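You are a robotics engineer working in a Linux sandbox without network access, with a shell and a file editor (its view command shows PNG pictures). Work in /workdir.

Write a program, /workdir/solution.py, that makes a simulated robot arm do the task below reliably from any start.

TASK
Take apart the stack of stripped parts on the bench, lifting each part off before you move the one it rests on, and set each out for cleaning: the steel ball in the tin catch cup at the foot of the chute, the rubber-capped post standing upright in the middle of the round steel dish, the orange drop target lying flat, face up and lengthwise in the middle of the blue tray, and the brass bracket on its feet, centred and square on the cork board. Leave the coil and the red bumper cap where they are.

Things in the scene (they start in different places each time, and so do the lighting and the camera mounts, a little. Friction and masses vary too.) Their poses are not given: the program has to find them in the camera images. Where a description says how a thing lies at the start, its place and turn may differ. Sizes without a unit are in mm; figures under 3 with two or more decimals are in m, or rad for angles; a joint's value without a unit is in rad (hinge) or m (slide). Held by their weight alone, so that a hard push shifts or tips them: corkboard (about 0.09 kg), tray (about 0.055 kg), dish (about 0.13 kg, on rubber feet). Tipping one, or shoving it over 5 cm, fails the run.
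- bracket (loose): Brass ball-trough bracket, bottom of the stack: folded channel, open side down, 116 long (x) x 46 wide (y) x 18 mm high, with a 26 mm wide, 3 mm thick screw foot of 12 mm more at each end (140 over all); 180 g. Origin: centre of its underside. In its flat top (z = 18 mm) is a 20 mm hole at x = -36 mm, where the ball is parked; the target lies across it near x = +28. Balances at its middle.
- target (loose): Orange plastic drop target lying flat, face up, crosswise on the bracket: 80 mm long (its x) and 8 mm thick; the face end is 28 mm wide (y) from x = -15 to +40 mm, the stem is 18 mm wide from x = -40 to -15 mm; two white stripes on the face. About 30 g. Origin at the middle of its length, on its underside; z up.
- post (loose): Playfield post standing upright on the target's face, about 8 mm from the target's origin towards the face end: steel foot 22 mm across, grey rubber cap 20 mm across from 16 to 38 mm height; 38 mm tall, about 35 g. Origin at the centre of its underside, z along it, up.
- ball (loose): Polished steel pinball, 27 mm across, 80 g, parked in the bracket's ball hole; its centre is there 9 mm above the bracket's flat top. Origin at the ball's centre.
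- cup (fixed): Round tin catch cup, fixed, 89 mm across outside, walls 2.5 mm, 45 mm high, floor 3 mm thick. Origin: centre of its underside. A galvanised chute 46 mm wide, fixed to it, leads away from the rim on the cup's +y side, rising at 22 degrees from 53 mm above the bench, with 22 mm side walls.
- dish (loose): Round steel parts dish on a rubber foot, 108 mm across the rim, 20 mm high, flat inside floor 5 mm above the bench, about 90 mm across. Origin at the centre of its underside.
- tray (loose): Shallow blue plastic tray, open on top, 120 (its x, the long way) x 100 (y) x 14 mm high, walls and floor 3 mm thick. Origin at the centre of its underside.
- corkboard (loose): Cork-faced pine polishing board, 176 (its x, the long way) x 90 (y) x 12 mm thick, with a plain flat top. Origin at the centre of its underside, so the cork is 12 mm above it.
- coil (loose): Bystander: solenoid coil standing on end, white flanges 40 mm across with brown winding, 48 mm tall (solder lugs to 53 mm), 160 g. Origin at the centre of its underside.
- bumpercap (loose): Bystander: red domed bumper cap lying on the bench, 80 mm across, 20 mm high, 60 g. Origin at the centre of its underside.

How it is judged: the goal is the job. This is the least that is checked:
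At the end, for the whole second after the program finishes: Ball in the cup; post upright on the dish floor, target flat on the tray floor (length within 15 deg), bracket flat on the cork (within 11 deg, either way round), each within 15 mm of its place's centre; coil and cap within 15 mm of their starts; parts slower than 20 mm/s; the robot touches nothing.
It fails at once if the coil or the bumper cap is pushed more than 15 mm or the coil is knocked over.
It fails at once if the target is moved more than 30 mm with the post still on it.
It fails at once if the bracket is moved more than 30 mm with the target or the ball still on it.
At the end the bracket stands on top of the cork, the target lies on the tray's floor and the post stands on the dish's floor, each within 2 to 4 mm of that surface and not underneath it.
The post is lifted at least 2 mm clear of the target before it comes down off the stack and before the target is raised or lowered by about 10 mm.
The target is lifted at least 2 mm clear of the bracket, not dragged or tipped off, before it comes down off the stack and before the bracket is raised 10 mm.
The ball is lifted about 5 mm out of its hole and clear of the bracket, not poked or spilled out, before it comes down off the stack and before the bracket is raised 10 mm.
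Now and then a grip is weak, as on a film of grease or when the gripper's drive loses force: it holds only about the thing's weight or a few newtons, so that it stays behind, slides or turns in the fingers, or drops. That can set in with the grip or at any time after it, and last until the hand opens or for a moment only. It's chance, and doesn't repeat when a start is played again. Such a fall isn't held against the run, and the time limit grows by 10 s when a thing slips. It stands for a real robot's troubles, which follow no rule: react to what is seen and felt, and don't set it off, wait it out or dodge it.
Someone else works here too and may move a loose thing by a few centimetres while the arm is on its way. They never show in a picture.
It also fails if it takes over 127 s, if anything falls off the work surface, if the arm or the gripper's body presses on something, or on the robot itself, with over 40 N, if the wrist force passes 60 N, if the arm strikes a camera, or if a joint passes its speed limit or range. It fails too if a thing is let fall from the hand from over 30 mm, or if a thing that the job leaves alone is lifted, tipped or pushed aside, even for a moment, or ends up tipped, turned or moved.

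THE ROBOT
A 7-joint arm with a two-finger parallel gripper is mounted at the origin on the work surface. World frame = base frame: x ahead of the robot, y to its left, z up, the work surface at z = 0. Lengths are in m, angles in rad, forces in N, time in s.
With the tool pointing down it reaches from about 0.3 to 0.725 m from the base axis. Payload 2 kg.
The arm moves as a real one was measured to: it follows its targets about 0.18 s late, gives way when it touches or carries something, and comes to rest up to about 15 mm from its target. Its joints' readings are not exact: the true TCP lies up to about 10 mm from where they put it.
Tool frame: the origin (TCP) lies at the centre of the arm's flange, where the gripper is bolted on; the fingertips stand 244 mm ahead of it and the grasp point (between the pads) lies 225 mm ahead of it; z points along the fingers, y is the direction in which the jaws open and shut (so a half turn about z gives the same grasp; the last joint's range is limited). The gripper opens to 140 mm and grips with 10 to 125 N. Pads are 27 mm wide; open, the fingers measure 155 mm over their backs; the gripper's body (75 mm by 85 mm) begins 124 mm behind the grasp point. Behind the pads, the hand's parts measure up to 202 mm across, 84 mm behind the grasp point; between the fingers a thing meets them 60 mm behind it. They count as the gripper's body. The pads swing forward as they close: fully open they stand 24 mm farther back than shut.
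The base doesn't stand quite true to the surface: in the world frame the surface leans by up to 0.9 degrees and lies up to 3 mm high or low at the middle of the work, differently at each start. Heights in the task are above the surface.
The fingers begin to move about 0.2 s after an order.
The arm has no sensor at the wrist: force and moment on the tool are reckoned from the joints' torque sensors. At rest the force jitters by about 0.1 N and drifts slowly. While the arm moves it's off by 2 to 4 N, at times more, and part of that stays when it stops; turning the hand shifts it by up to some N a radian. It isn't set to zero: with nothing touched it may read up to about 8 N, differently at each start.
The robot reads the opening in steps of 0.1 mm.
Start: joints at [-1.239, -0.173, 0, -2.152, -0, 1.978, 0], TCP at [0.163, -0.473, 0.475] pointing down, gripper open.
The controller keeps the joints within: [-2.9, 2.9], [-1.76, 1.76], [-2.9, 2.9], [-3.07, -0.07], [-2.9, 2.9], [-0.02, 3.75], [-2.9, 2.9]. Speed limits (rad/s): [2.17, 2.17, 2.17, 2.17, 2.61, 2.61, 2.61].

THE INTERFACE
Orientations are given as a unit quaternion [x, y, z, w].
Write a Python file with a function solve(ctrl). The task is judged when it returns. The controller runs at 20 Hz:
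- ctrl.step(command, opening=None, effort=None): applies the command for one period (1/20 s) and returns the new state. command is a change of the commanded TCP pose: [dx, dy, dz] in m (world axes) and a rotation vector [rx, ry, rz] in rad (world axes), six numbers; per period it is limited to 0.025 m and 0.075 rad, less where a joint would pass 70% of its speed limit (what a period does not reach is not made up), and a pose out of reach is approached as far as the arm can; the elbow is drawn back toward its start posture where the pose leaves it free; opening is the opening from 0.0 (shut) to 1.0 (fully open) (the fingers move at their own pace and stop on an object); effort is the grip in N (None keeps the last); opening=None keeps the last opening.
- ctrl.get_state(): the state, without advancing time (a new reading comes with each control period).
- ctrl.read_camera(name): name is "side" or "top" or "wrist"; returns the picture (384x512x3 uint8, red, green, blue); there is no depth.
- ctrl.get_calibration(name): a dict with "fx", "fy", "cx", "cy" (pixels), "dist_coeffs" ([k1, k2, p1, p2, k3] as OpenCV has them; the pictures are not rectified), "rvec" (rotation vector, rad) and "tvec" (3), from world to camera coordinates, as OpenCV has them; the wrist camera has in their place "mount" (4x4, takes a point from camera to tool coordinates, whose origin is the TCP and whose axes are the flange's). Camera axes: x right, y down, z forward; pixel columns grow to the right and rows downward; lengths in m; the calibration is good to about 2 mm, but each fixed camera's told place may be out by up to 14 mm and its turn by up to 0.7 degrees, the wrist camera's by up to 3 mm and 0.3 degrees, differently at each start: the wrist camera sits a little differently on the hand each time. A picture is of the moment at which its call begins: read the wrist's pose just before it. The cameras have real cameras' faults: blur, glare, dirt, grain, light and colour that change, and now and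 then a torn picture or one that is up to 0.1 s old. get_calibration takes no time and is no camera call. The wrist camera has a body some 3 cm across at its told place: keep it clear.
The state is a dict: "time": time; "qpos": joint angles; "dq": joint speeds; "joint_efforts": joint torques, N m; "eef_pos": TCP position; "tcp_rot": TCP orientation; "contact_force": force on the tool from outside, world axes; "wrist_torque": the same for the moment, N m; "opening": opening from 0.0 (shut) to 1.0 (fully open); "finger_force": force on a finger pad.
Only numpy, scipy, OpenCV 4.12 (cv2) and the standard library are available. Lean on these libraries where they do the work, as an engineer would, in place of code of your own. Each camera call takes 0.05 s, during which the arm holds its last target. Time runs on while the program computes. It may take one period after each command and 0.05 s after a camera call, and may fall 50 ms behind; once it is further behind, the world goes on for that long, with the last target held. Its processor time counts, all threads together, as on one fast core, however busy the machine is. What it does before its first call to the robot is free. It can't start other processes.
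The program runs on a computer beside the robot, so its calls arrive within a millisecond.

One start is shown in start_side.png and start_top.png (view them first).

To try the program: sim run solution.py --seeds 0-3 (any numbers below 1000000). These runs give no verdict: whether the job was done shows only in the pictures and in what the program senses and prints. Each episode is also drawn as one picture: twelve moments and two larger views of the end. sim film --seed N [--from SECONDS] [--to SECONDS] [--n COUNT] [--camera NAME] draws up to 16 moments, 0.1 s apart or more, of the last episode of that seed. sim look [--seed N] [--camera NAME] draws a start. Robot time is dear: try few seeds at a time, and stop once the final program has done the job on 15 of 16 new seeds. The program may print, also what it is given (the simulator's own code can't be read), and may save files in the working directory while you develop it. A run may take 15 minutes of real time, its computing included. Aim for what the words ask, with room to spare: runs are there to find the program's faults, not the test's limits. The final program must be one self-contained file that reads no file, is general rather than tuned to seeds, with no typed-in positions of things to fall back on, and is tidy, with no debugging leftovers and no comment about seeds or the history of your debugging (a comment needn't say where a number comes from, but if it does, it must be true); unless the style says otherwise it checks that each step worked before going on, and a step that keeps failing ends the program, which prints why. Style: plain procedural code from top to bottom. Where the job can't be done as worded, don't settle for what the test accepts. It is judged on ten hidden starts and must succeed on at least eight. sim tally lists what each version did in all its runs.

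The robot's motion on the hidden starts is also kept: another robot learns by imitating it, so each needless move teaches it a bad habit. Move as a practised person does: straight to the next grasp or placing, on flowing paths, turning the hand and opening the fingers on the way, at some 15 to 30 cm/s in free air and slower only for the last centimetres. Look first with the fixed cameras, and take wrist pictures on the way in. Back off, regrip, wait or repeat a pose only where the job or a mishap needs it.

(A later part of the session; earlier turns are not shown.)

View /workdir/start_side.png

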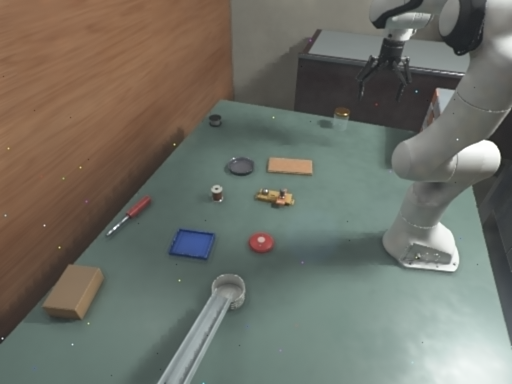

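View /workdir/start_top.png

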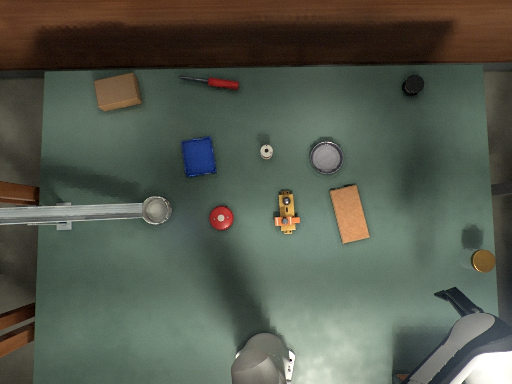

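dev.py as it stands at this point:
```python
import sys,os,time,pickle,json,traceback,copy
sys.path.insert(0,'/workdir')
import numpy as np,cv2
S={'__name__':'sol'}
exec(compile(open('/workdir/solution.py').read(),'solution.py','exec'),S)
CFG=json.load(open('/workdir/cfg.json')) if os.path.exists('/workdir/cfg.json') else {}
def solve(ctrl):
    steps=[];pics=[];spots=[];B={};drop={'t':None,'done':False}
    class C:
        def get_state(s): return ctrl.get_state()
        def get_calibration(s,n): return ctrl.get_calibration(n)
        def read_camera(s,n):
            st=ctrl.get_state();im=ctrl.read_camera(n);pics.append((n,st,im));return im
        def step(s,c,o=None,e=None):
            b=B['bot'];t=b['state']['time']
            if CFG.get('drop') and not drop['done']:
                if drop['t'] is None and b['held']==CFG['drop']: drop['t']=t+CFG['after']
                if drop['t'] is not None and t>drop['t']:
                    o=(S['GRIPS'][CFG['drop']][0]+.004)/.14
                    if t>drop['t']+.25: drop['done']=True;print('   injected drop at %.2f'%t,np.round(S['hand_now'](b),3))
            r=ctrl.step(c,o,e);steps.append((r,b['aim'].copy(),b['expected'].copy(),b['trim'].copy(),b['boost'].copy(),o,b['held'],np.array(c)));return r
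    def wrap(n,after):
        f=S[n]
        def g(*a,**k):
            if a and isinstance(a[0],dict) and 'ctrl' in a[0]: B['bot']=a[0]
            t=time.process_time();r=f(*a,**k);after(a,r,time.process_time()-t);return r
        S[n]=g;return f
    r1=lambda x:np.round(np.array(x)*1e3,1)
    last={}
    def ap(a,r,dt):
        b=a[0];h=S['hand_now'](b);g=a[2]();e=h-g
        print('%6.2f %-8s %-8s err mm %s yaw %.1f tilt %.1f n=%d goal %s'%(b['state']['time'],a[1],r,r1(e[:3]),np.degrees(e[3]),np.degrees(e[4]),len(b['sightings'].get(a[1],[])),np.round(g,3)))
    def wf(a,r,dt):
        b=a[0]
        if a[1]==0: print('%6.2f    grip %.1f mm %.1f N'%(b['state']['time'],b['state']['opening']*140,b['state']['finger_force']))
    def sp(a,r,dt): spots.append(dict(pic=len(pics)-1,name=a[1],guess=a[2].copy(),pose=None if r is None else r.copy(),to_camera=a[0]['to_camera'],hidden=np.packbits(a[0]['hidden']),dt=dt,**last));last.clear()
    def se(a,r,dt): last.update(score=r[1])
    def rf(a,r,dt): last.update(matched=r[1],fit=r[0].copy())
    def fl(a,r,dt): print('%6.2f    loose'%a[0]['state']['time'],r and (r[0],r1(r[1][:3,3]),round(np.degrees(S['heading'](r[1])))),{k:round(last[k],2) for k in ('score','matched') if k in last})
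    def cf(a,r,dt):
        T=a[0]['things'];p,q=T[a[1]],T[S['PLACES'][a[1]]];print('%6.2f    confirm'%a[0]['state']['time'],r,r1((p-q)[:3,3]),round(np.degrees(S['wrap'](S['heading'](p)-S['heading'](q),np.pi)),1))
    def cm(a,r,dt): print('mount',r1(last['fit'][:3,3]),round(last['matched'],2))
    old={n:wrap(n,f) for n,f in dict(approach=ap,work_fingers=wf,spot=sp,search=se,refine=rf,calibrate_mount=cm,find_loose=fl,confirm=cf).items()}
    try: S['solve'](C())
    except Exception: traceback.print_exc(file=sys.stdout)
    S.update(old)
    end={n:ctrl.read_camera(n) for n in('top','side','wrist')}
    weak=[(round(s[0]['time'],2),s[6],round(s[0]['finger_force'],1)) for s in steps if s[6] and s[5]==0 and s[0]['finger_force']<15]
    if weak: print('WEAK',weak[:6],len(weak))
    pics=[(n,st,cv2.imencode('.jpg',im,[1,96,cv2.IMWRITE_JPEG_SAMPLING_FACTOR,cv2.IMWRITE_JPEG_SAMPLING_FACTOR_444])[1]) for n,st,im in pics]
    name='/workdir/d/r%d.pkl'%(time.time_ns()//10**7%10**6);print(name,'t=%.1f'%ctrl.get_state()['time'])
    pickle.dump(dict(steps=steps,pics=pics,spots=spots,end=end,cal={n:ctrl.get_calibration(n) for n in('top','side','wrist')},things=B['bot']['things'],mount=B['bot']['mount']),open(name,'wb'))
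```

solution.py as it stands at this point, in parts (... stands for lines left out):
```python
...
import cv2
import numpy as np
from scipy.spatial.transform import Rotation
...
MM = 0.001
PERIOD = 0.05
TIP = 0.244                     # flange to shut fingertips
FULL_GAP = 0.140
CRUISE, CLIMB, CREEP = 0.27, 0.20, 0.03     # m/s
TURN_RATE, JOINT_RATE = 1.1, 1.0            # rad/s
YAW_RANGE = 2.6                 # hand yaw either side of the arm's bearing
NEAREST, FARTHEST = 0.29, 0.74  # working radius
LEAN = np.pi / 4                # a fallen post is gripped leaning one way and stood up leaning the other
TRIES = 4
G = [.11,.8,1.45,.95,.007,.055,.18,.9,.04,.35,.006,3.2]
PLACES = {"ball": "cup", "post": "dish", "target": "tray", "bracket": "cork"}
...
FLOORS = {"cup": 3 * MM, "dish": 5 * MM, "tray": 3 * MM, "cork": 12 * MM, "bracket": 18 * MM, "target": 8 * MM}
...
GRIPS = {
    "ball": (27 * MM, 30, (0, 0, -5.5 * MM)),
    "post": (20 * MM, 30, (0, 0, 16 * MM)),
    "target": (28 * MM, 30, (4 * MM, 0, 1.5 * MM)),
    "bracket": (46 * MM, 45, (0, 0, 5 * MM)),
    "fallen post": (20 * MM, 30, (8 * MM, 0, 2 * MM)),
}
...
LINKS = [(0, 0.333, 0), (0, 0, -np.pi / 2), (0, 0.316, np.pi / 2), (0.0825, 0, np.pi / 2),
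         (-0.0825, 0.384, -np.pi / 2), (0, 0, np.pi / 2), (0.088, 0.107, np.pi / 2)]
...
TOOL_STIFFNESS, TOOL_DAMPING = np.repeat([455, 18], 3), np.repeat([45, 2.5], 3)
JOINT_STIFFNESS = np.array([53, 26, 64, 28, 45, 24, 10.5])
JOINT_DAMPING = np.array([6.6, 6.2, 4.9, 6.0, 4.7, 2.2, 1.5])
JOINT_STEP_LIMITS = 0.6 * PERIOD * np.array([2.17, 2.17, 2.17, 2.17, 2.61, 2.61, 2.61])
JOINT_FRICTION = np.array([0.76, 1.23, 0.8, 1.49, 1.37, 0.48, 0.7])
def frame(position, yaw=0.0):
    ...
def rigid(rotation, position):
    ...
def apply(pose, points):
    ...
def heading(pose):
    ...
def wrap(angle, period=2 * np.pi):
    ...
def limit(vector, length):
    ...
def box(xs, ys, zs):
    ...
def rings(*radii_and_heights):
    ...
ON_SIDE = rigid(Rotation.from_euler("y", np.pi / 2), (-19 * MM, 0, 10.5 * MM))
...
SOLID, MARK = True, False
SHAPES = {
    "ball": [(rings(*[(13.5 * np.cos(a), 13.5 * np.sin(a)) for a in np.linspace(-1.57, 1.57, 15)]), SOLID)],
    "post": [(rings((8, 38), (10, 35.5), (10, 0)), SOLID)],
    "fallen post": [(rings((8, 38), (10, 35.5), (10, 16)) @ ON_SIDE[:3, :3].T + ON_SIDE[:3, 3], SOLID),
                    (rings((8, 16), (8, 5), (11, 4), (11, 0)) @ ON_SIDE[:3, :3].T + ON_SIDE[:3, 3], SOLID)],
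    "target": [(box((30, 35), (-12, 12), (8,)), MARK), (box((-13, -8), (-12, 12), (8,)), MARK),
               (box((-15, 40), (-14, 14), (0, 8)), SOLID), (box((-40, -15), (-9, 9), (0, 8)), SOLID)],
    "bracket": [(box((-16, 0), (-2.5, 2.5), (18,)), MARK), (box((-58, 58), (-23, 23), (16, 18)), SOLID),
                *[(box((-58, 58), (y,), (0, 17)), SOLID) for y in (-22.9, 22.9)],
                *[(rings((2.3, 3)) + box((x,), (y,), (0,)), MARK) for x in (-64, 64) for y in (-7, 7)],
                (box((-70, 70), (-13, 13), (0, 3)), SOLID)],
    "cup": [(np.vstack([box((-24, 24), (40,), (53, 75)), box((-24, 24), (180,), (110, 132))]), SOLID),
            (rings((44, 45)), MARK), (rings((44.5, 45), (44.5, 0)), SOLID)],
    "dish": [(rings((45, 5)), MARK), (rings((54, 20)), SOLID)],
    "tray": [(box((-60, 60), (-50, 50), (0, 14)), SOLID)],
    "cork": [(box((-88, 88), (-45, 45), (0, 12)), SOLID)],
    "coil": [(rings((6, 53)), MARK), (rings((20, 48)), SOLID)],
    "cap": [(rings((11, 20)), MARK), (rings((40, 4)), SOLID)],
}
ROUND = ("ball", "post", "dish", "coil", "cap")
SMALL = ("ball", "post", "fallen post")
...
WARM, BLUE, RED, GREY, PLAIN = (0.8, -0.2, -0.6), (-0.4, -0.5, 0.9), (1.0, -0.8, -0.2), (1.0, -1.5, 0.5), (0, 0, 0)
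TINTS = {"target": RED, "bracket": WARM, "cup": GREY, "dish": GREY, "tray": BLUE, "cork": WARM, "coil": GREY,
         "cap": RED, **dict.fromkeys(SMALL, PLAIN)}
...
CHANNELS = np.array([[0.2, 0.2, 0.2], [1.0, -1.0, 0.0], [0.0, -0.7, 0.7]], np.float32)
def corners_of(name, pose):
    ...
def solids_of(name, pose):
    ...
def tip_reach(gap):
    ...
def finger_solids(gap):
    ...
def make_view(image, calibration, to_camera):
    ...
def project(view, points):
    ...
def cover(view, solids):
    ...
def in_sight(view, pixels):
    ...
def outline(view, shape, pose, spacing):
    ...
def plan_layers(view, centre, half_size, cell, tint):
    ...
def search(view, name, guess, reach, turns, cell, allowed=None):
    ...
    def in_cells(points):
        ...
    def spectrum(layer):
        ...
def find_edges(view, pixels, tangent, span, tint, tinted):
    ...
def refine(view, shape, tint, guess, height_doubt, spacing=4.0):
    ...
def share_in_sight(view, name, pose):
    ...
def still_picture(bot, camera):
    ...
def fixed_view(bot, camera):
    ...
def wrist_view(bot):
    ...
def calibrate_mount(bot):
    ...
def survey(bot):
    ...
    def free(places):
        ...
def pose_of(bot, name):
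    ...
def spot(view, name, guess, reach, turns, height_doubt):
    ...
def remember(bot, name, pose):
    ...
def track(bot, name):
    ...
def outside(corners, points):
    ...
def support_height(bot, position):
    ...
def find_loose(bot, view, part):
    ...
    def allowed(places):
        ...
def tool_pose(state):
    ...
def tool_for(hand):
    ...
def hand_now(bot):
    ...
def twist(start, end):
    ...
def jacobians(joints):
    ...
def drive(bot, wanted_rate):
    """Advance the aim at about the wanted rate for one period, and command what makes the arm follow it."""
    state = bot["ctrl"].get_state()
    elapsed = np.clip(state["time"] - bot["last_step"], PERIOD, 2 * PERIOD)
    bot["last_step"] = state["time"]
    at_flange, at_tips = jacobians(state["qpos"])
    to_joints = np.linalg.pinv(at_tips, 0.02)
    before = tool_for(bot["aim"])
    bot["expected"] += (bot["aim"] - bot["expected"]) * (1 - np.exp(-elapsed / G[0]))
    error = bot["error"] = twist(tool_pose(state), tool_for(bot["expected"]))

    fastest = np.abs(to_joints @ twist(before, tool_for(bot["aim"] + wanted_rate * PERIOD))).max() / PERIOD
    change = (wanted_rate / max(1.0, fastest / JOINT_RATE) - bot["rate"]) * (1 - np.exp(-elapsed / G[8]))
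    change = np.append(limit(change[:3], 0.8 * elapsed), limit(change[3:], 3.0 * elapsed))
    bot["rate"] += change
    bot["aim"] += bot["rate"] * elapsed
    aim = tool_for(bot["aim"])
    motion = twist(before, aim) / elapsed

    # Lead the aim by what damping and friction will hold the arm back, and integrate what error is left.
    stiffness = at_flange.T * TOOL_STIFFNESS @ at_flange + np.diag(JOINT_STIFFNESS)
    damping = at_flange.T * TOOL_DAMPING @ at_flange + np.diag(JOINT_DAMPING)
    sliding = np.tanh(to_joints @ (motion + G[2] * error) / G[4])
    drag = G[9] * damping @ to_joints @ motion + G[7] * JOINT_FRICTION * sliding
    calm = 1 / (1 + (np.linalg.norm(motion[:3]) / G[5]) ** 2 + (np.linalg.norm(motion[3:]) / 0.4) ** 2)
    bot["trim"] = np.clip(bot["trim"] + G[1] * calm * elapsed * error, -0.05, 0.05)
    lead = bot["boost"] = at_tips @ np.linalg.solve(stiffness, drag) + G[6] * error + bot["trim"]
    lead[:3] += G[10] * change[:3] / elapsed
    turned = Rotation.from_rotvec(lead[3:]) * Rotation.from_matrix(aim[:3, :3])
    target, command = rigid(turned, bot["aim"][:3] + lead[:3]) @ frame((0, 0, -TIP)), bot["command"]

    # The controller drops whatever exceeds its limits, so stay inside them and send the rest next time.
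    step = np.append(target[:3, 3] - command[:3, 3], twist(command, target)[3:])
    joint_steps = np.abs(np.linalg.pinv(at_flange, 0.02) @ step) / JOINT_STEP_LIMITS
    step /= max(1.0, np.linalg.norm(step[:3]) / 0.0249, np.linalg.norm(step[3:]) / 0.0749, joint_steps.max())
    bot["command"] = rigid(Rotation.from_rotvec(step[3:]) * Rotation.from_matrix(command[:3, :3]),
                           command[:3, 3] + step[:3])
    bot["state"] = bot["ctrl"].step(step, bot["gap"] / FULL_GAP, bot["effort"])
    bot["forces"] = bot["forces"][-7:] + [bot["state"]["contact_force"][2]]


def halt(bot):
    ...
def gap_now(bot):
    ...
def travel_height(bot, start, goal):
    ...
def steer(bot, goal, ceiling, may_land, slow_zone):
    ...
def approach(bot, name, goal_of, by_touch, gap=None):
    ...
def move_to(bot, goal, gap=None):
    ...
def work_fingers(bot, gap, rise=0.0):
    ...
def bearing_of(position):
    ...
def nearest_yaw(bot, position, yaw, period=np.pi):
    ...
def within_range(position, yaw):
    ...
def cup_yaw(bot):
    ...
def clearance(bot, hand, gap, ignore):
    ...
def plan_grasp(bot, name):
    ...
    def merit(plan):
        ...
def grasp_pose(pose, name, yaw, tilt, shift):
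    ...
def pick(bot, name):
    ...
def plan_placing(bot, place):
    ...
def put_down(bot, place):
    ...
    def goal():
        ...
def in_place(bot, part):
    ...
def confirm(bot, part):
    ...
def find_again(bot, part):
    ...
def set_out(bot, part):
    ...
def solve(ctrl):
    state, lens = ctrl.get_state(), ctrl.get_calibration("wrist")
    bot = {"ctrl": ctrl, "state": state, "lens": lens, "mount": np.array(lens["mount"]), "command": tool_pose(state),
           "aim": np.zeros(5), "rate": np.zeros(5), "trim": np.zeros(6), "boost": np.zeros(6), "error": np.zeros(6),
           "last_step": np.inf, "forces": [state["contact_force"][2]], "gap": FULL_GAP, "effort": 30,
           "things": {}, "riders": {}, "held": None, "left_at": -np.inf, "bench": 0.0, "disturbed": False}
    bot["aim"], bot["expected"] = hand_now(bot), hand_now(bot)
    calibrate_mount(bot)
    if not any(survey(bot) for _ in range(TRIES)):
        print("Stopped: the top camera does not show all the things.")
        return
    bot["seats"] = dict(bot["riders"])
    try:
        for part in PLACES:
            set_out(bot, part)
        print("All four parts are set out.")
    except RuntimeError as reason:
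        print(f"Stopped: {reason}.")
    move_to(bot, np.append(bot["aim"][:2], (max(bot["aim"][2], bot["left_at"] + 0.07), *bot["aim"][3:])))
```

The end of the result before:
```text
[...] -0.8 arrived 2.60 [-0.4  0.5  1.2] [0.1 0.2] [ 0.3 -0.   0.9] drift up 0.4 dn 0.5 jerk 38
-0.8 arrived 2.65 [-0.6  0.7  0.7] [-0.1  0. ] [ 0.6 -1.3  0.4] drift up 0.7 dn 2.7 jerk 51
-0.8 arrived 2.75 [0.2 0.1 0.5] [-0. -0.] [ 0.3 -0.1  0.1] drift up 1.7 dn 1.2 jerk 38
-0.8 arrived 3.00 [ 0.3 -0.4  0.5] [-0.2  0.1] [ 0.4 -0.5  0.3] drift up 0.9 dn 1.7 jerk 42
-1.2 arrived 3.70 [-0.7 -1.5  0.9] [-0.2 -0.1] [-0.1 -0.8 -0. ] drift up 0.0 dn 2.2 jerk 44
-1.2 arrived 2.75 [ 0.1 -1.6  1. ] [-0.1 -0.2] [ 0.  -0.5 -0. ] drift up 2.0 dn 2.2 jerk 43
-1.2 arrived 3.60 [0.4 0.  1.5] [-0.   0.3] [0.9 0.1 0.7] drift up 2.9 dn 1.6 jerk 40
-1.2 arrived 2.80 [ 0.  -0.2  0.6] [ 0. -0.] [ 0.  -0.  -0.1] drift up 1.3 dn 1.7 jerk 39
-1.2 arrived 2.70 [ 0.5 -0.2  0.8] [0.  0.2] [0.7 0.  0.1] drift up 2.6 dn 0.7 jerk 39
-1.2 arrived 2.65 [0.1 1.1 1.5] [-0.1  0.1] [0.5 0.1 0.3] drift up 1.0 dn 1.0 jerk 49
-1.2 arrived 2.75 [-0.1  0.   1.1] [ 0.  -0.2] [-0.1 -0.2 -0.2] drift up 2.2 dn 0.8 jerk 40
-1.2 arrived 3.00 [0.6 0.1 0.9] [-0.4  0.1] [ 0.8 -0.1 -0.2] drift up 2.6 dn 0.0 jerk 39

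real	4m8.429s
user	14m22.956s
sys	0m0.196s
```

```bash
cd /workdir; python3 - <<'E'
import re
s=open('solution.py').read()
s=re.sub(r'G = \[.*\]\n','',s)
for i,v in enumerate(['0.11','','2.5','','0.007','0.025','0.16','0.9','0.05','0.28','0.007','2.5']):
    s=s.replace('G[1] * ','') if i==1 else s.replace(f'G[{i}]',v)
s=s.replace('lead = bot["boost"] = ','lead = ').replace(' "boost": np.zeros(6),','')
open('solution.py','w').write(s)
E
sed -i "s/b\['boost'\].copy()/b['error'].copy()/" dev.py; sed -i "s/'boost'/'err'/" tr.py
sim run dev.py --seeds 4-5; echo '{"drop":"post","after":0.9}' > cfg.json; sim run dev.py --seeds 3; rm cfg.json
```

```text
seed 4: ran (28.34 s, 0.19 s of it while the program computed)
  peaks (forces smoothed over 0.04 s; joint_speed as a share of its limit): {'wrist_N': 10.03, 'joint_speed': 0.47}
  printed:
    mount [-1.8 -0.4  0.7] 0.88
      4.38 ball     arrived  err mm [ 0.2 -1.1 -0.5] yaw -0.2 tilt -0.2 n=9 goal [ 0.672  0.105  0.023 -1.421  0.   ]
      4.78    grip 24.0 mm 30.5 N
      7.78 cup      touched  err mm [-0.  -0.7  2.9] yaw -0.2 tilt -0.0 n=8 goal [ 0.504  0.302  0.01  -1.421  0.   ]
      8.07    confirm None [-0.  -0.7 19.4] -7.2
     10.68 post     arrived  err mm [ 0.8 -2.1  0.9] yaw 0.1 tilt -0.1 n=7 goal [ 0.607  0.13   0.046 -1.829  0.   ]
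     11.07    grip 18.2 mm 29.8 N
     14.38 dish     touched  err mm [ 0.3  1.  -3.6] yaw 0.0 tilt 0.2 n=5 goal [ 0.489 -0.258  0.03  -1.829  0.   ]
     14.97    confirm None [ 1.6 -0.   1.5] -12.6
     17.48 target   arrived  err mm [ 0.3 -0.   1. ] yaw -0.2 tilt 0.1 n=8 goal [ 0.608  0.126  0.022 -1.707  0.   ]
     17.88    grip 26.5 mm 30.0 N
     20.68 tray     touched  err mm [ 0.2  0.2 -1. ] yaw 0.2 tilt -0.1 n=11 goal [ 0.469  0.082  0.011 -0.023  0.   ]
     21.27    confirm None [-0.6 -1.5  3.1] -5.4
     22.98 bracket  arrived  err mm [ 0.5 -0.3  1. ] yaw 0.1 tilt 0.1 n=6 goal [ 0.631  0.119  0.009 -0.255  0.   ]
     23.38    grip 43.6 mm 47.2 N
     25.73 cork     touched  err mm [-1.2  0.5  1.5] yaw 0.2 tilt 0.3 n=6 goal [ 0.459 -0.111  0.019 -0.201  0.   ]
     26.32    confirm None [-1.3 -1.  13.8] 0.2
    All four parts are set out.
    /workdir/d/r981239.pkl t=27.0
seed 5: ran (44.89 s, 0.24 s of it while the program computed)
  peaks (forces smoothed over 0.04 s; joint_speed as a share of its limit): {'wrist_N': 32.02, 'joint_speed': 0.47}
  printed:
    mount [-2.3 -1.3  1.2] 0.93
      3.38 ball     arrived  err mm [-0.  -0.8  0.2] yaw -0.3 tilt 0.2 n=9 goal [ 0.496 -0.092  0.021 -1.239  0.   ]
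      3.78    grip 24.0 mm 30.4 N
      7.73 cup      touched  err mm [ 4.   1.7 -7.2] yaw -0.1 tilt 0.2 n=7 goal [ 0.578  0.289  0.017 -1.239  0.   ]
      8.03    confirm None [3.9 1.6 9.3] -31.5
     11.43 post     arrived  err mm [-1.3 -0.8  0.3] yaw 0.1 tilt -0.2 n=7 goal [ 0.548 -0.128  0.043 -2.044  0.   ]
     11.83    grip 18.2 mm 29.8 N
     27.33 dish     blocked  err mm [  0.8   0.3 -11.4] yaw 0.0 tilt 0.1 n=6 goal [ 0.675 -0.037  0.032 -2.044  0.   ]
     30.78 dish     touched  err mm [  0.9  -0.9 -11.3] yaw 0.0 tilt -0.0 n=4 goal [ 0.676 -0.037  0.033 -2.044  0.   ]
     31.48    confirm None [ 1.4 -1.1 -6.2] -30.1
     33.08 target   arrived  err mm [-0.9 -1.7 -0. ] yaw -0.0 tilt -0.4 n=5 goal [ 0.548 -0.125  0.02  -2.106  0.   ]
     33.48    grip 26.0 mm 30.8 N
     36.38 tray     touched  err mm [ 1.  -1.  -0.1] yaw -0.1 tilt -0.1 n=7 goal [ 0.429  0.254  0.009 -0.156  0.   ]
     36.98    confirm None [ 1.3 -2.7  3.1] -0.3
     39.43 bracket  arrived  err mm [-0.1 -0.8 -1.2] yaw 0.4 tilt -0.0 n=7 goal [ 0.523 -0.104  0.006 -0.461  0.   ]
     39.83    grip 43.7 mm 47.2 N
     42.33 cork     touched  err mm [-0.4  0.2  2.2] yaw 0.0 tilt -0.0 n=5 goal [ 0.686 -0.222  0.012 -0.279  0.   ]
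     42.93    confirm None [-0.3 -1.7 13.8] -0.4
    All four parts are set out.
    WEAK [(3.93, 'ball', 14.9), (3.98, 'ball', 11.4), (4.03, 'ball', 10.4), (4.08, 'ball', 10.3), (4.13, 'ball', 10.3), (4.18, 'ball', 10.3)] 66
    /workdir/d/r989718.pkl t=43.5
seed 4 drawn, picture: /workdir/pics/film_8_4.png
seed 5 drawn, picture: /workdir/pics/film_8_5.png
2 run
seed 3: ran (26.17 s, 1.37 s of it while the program computed)
  peaks (forces smoothed over 0.04 s; joint_speed as a share of its limit): {'wrist_N': 6.46, 'joint_speed': 0.39}; upsets: ['dish was moved 25 mm at 1.4 s']
  printed:
    mount [-0.3 -0.3 -1.8] 0.91
      2.62 ball     arrived  err mm [-0.4  0.   1.3] yaw -0.2 tilt 0.2 n=9 goal [ 0.446 -0.359  0.022 -1.363  0.   ]
      3.02    grip 23.8 mm 31.4 N
      7.62 cup      touched  err mm [ 1.  -0.9  3. ] yaw -0.2 tilt -0.2 n=7 goal [ 0.454  0.368  0.011 -1.363  0.   ]
      7.92    confirm None [ 1.  -0.9 19.5] 71.9
     13.07 post     arrived  err mm [ 0.2 -1.1  0.7] yaw 0.2 tilt 0.1 n=7 goal [ 0.415 -0.418  0.039 -0.405  0.   ]
     13.47    grip 18.2 mm 29.6 N
       injected drop at 14.67 [ 0.499 -0.268  0.087 -0.4    0.002]
     15.07 dish     slipped  err mm [-2.1 -1.2 26.3] yaw 0.0 tilt -0.0 n=11 goal [ 0.521 -0.231  0.021 -0.405  0.   ]
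    Looking again: the post slipped from the fingers.
     15.87    loose None {'score': 0.35, 'matched': 0.53}
     16.09    loose None {'score': 0.32, 'matched': 0.48}
     17.48    loose ('fallen post', array([ 413.3, -417.2,   26. ]), -24) {'score': 0.44, 'matched': 0.57}
     17.73    loose None {'score': 0.33, 'matched': 0.76}
     17.93    loose None {'score': 0.28, 'matched': 0.75}
     19.58    loose None {'score': 0.39, 'matched': 0.56}
     19.80    loose None {'score': 0.39, 'matched': 0.6}
     21.98    loose None {'score': 0.33, 'matched': 0.61}
     22.17    loose None {'score': 0.33, 'matched': 0.59}
     24.34    loose None {'score': 0.36, 'matched': 0.48}
     24.52    loose None {'score': 0.33, 'matched': 0.3}
    Stopped: the post cannot be found within reach.
    WEAK [(14.82, 'post', 0.0), (14.92, 'post', 0.0), (14.97, 'post', 0.0), (15.07, 'post', 0.0)] 4
    /workdir/d/r2696.pkl t=24.9
seed 3 drawn, picture: /workdir/pics/film_9_3.png
1 run
```

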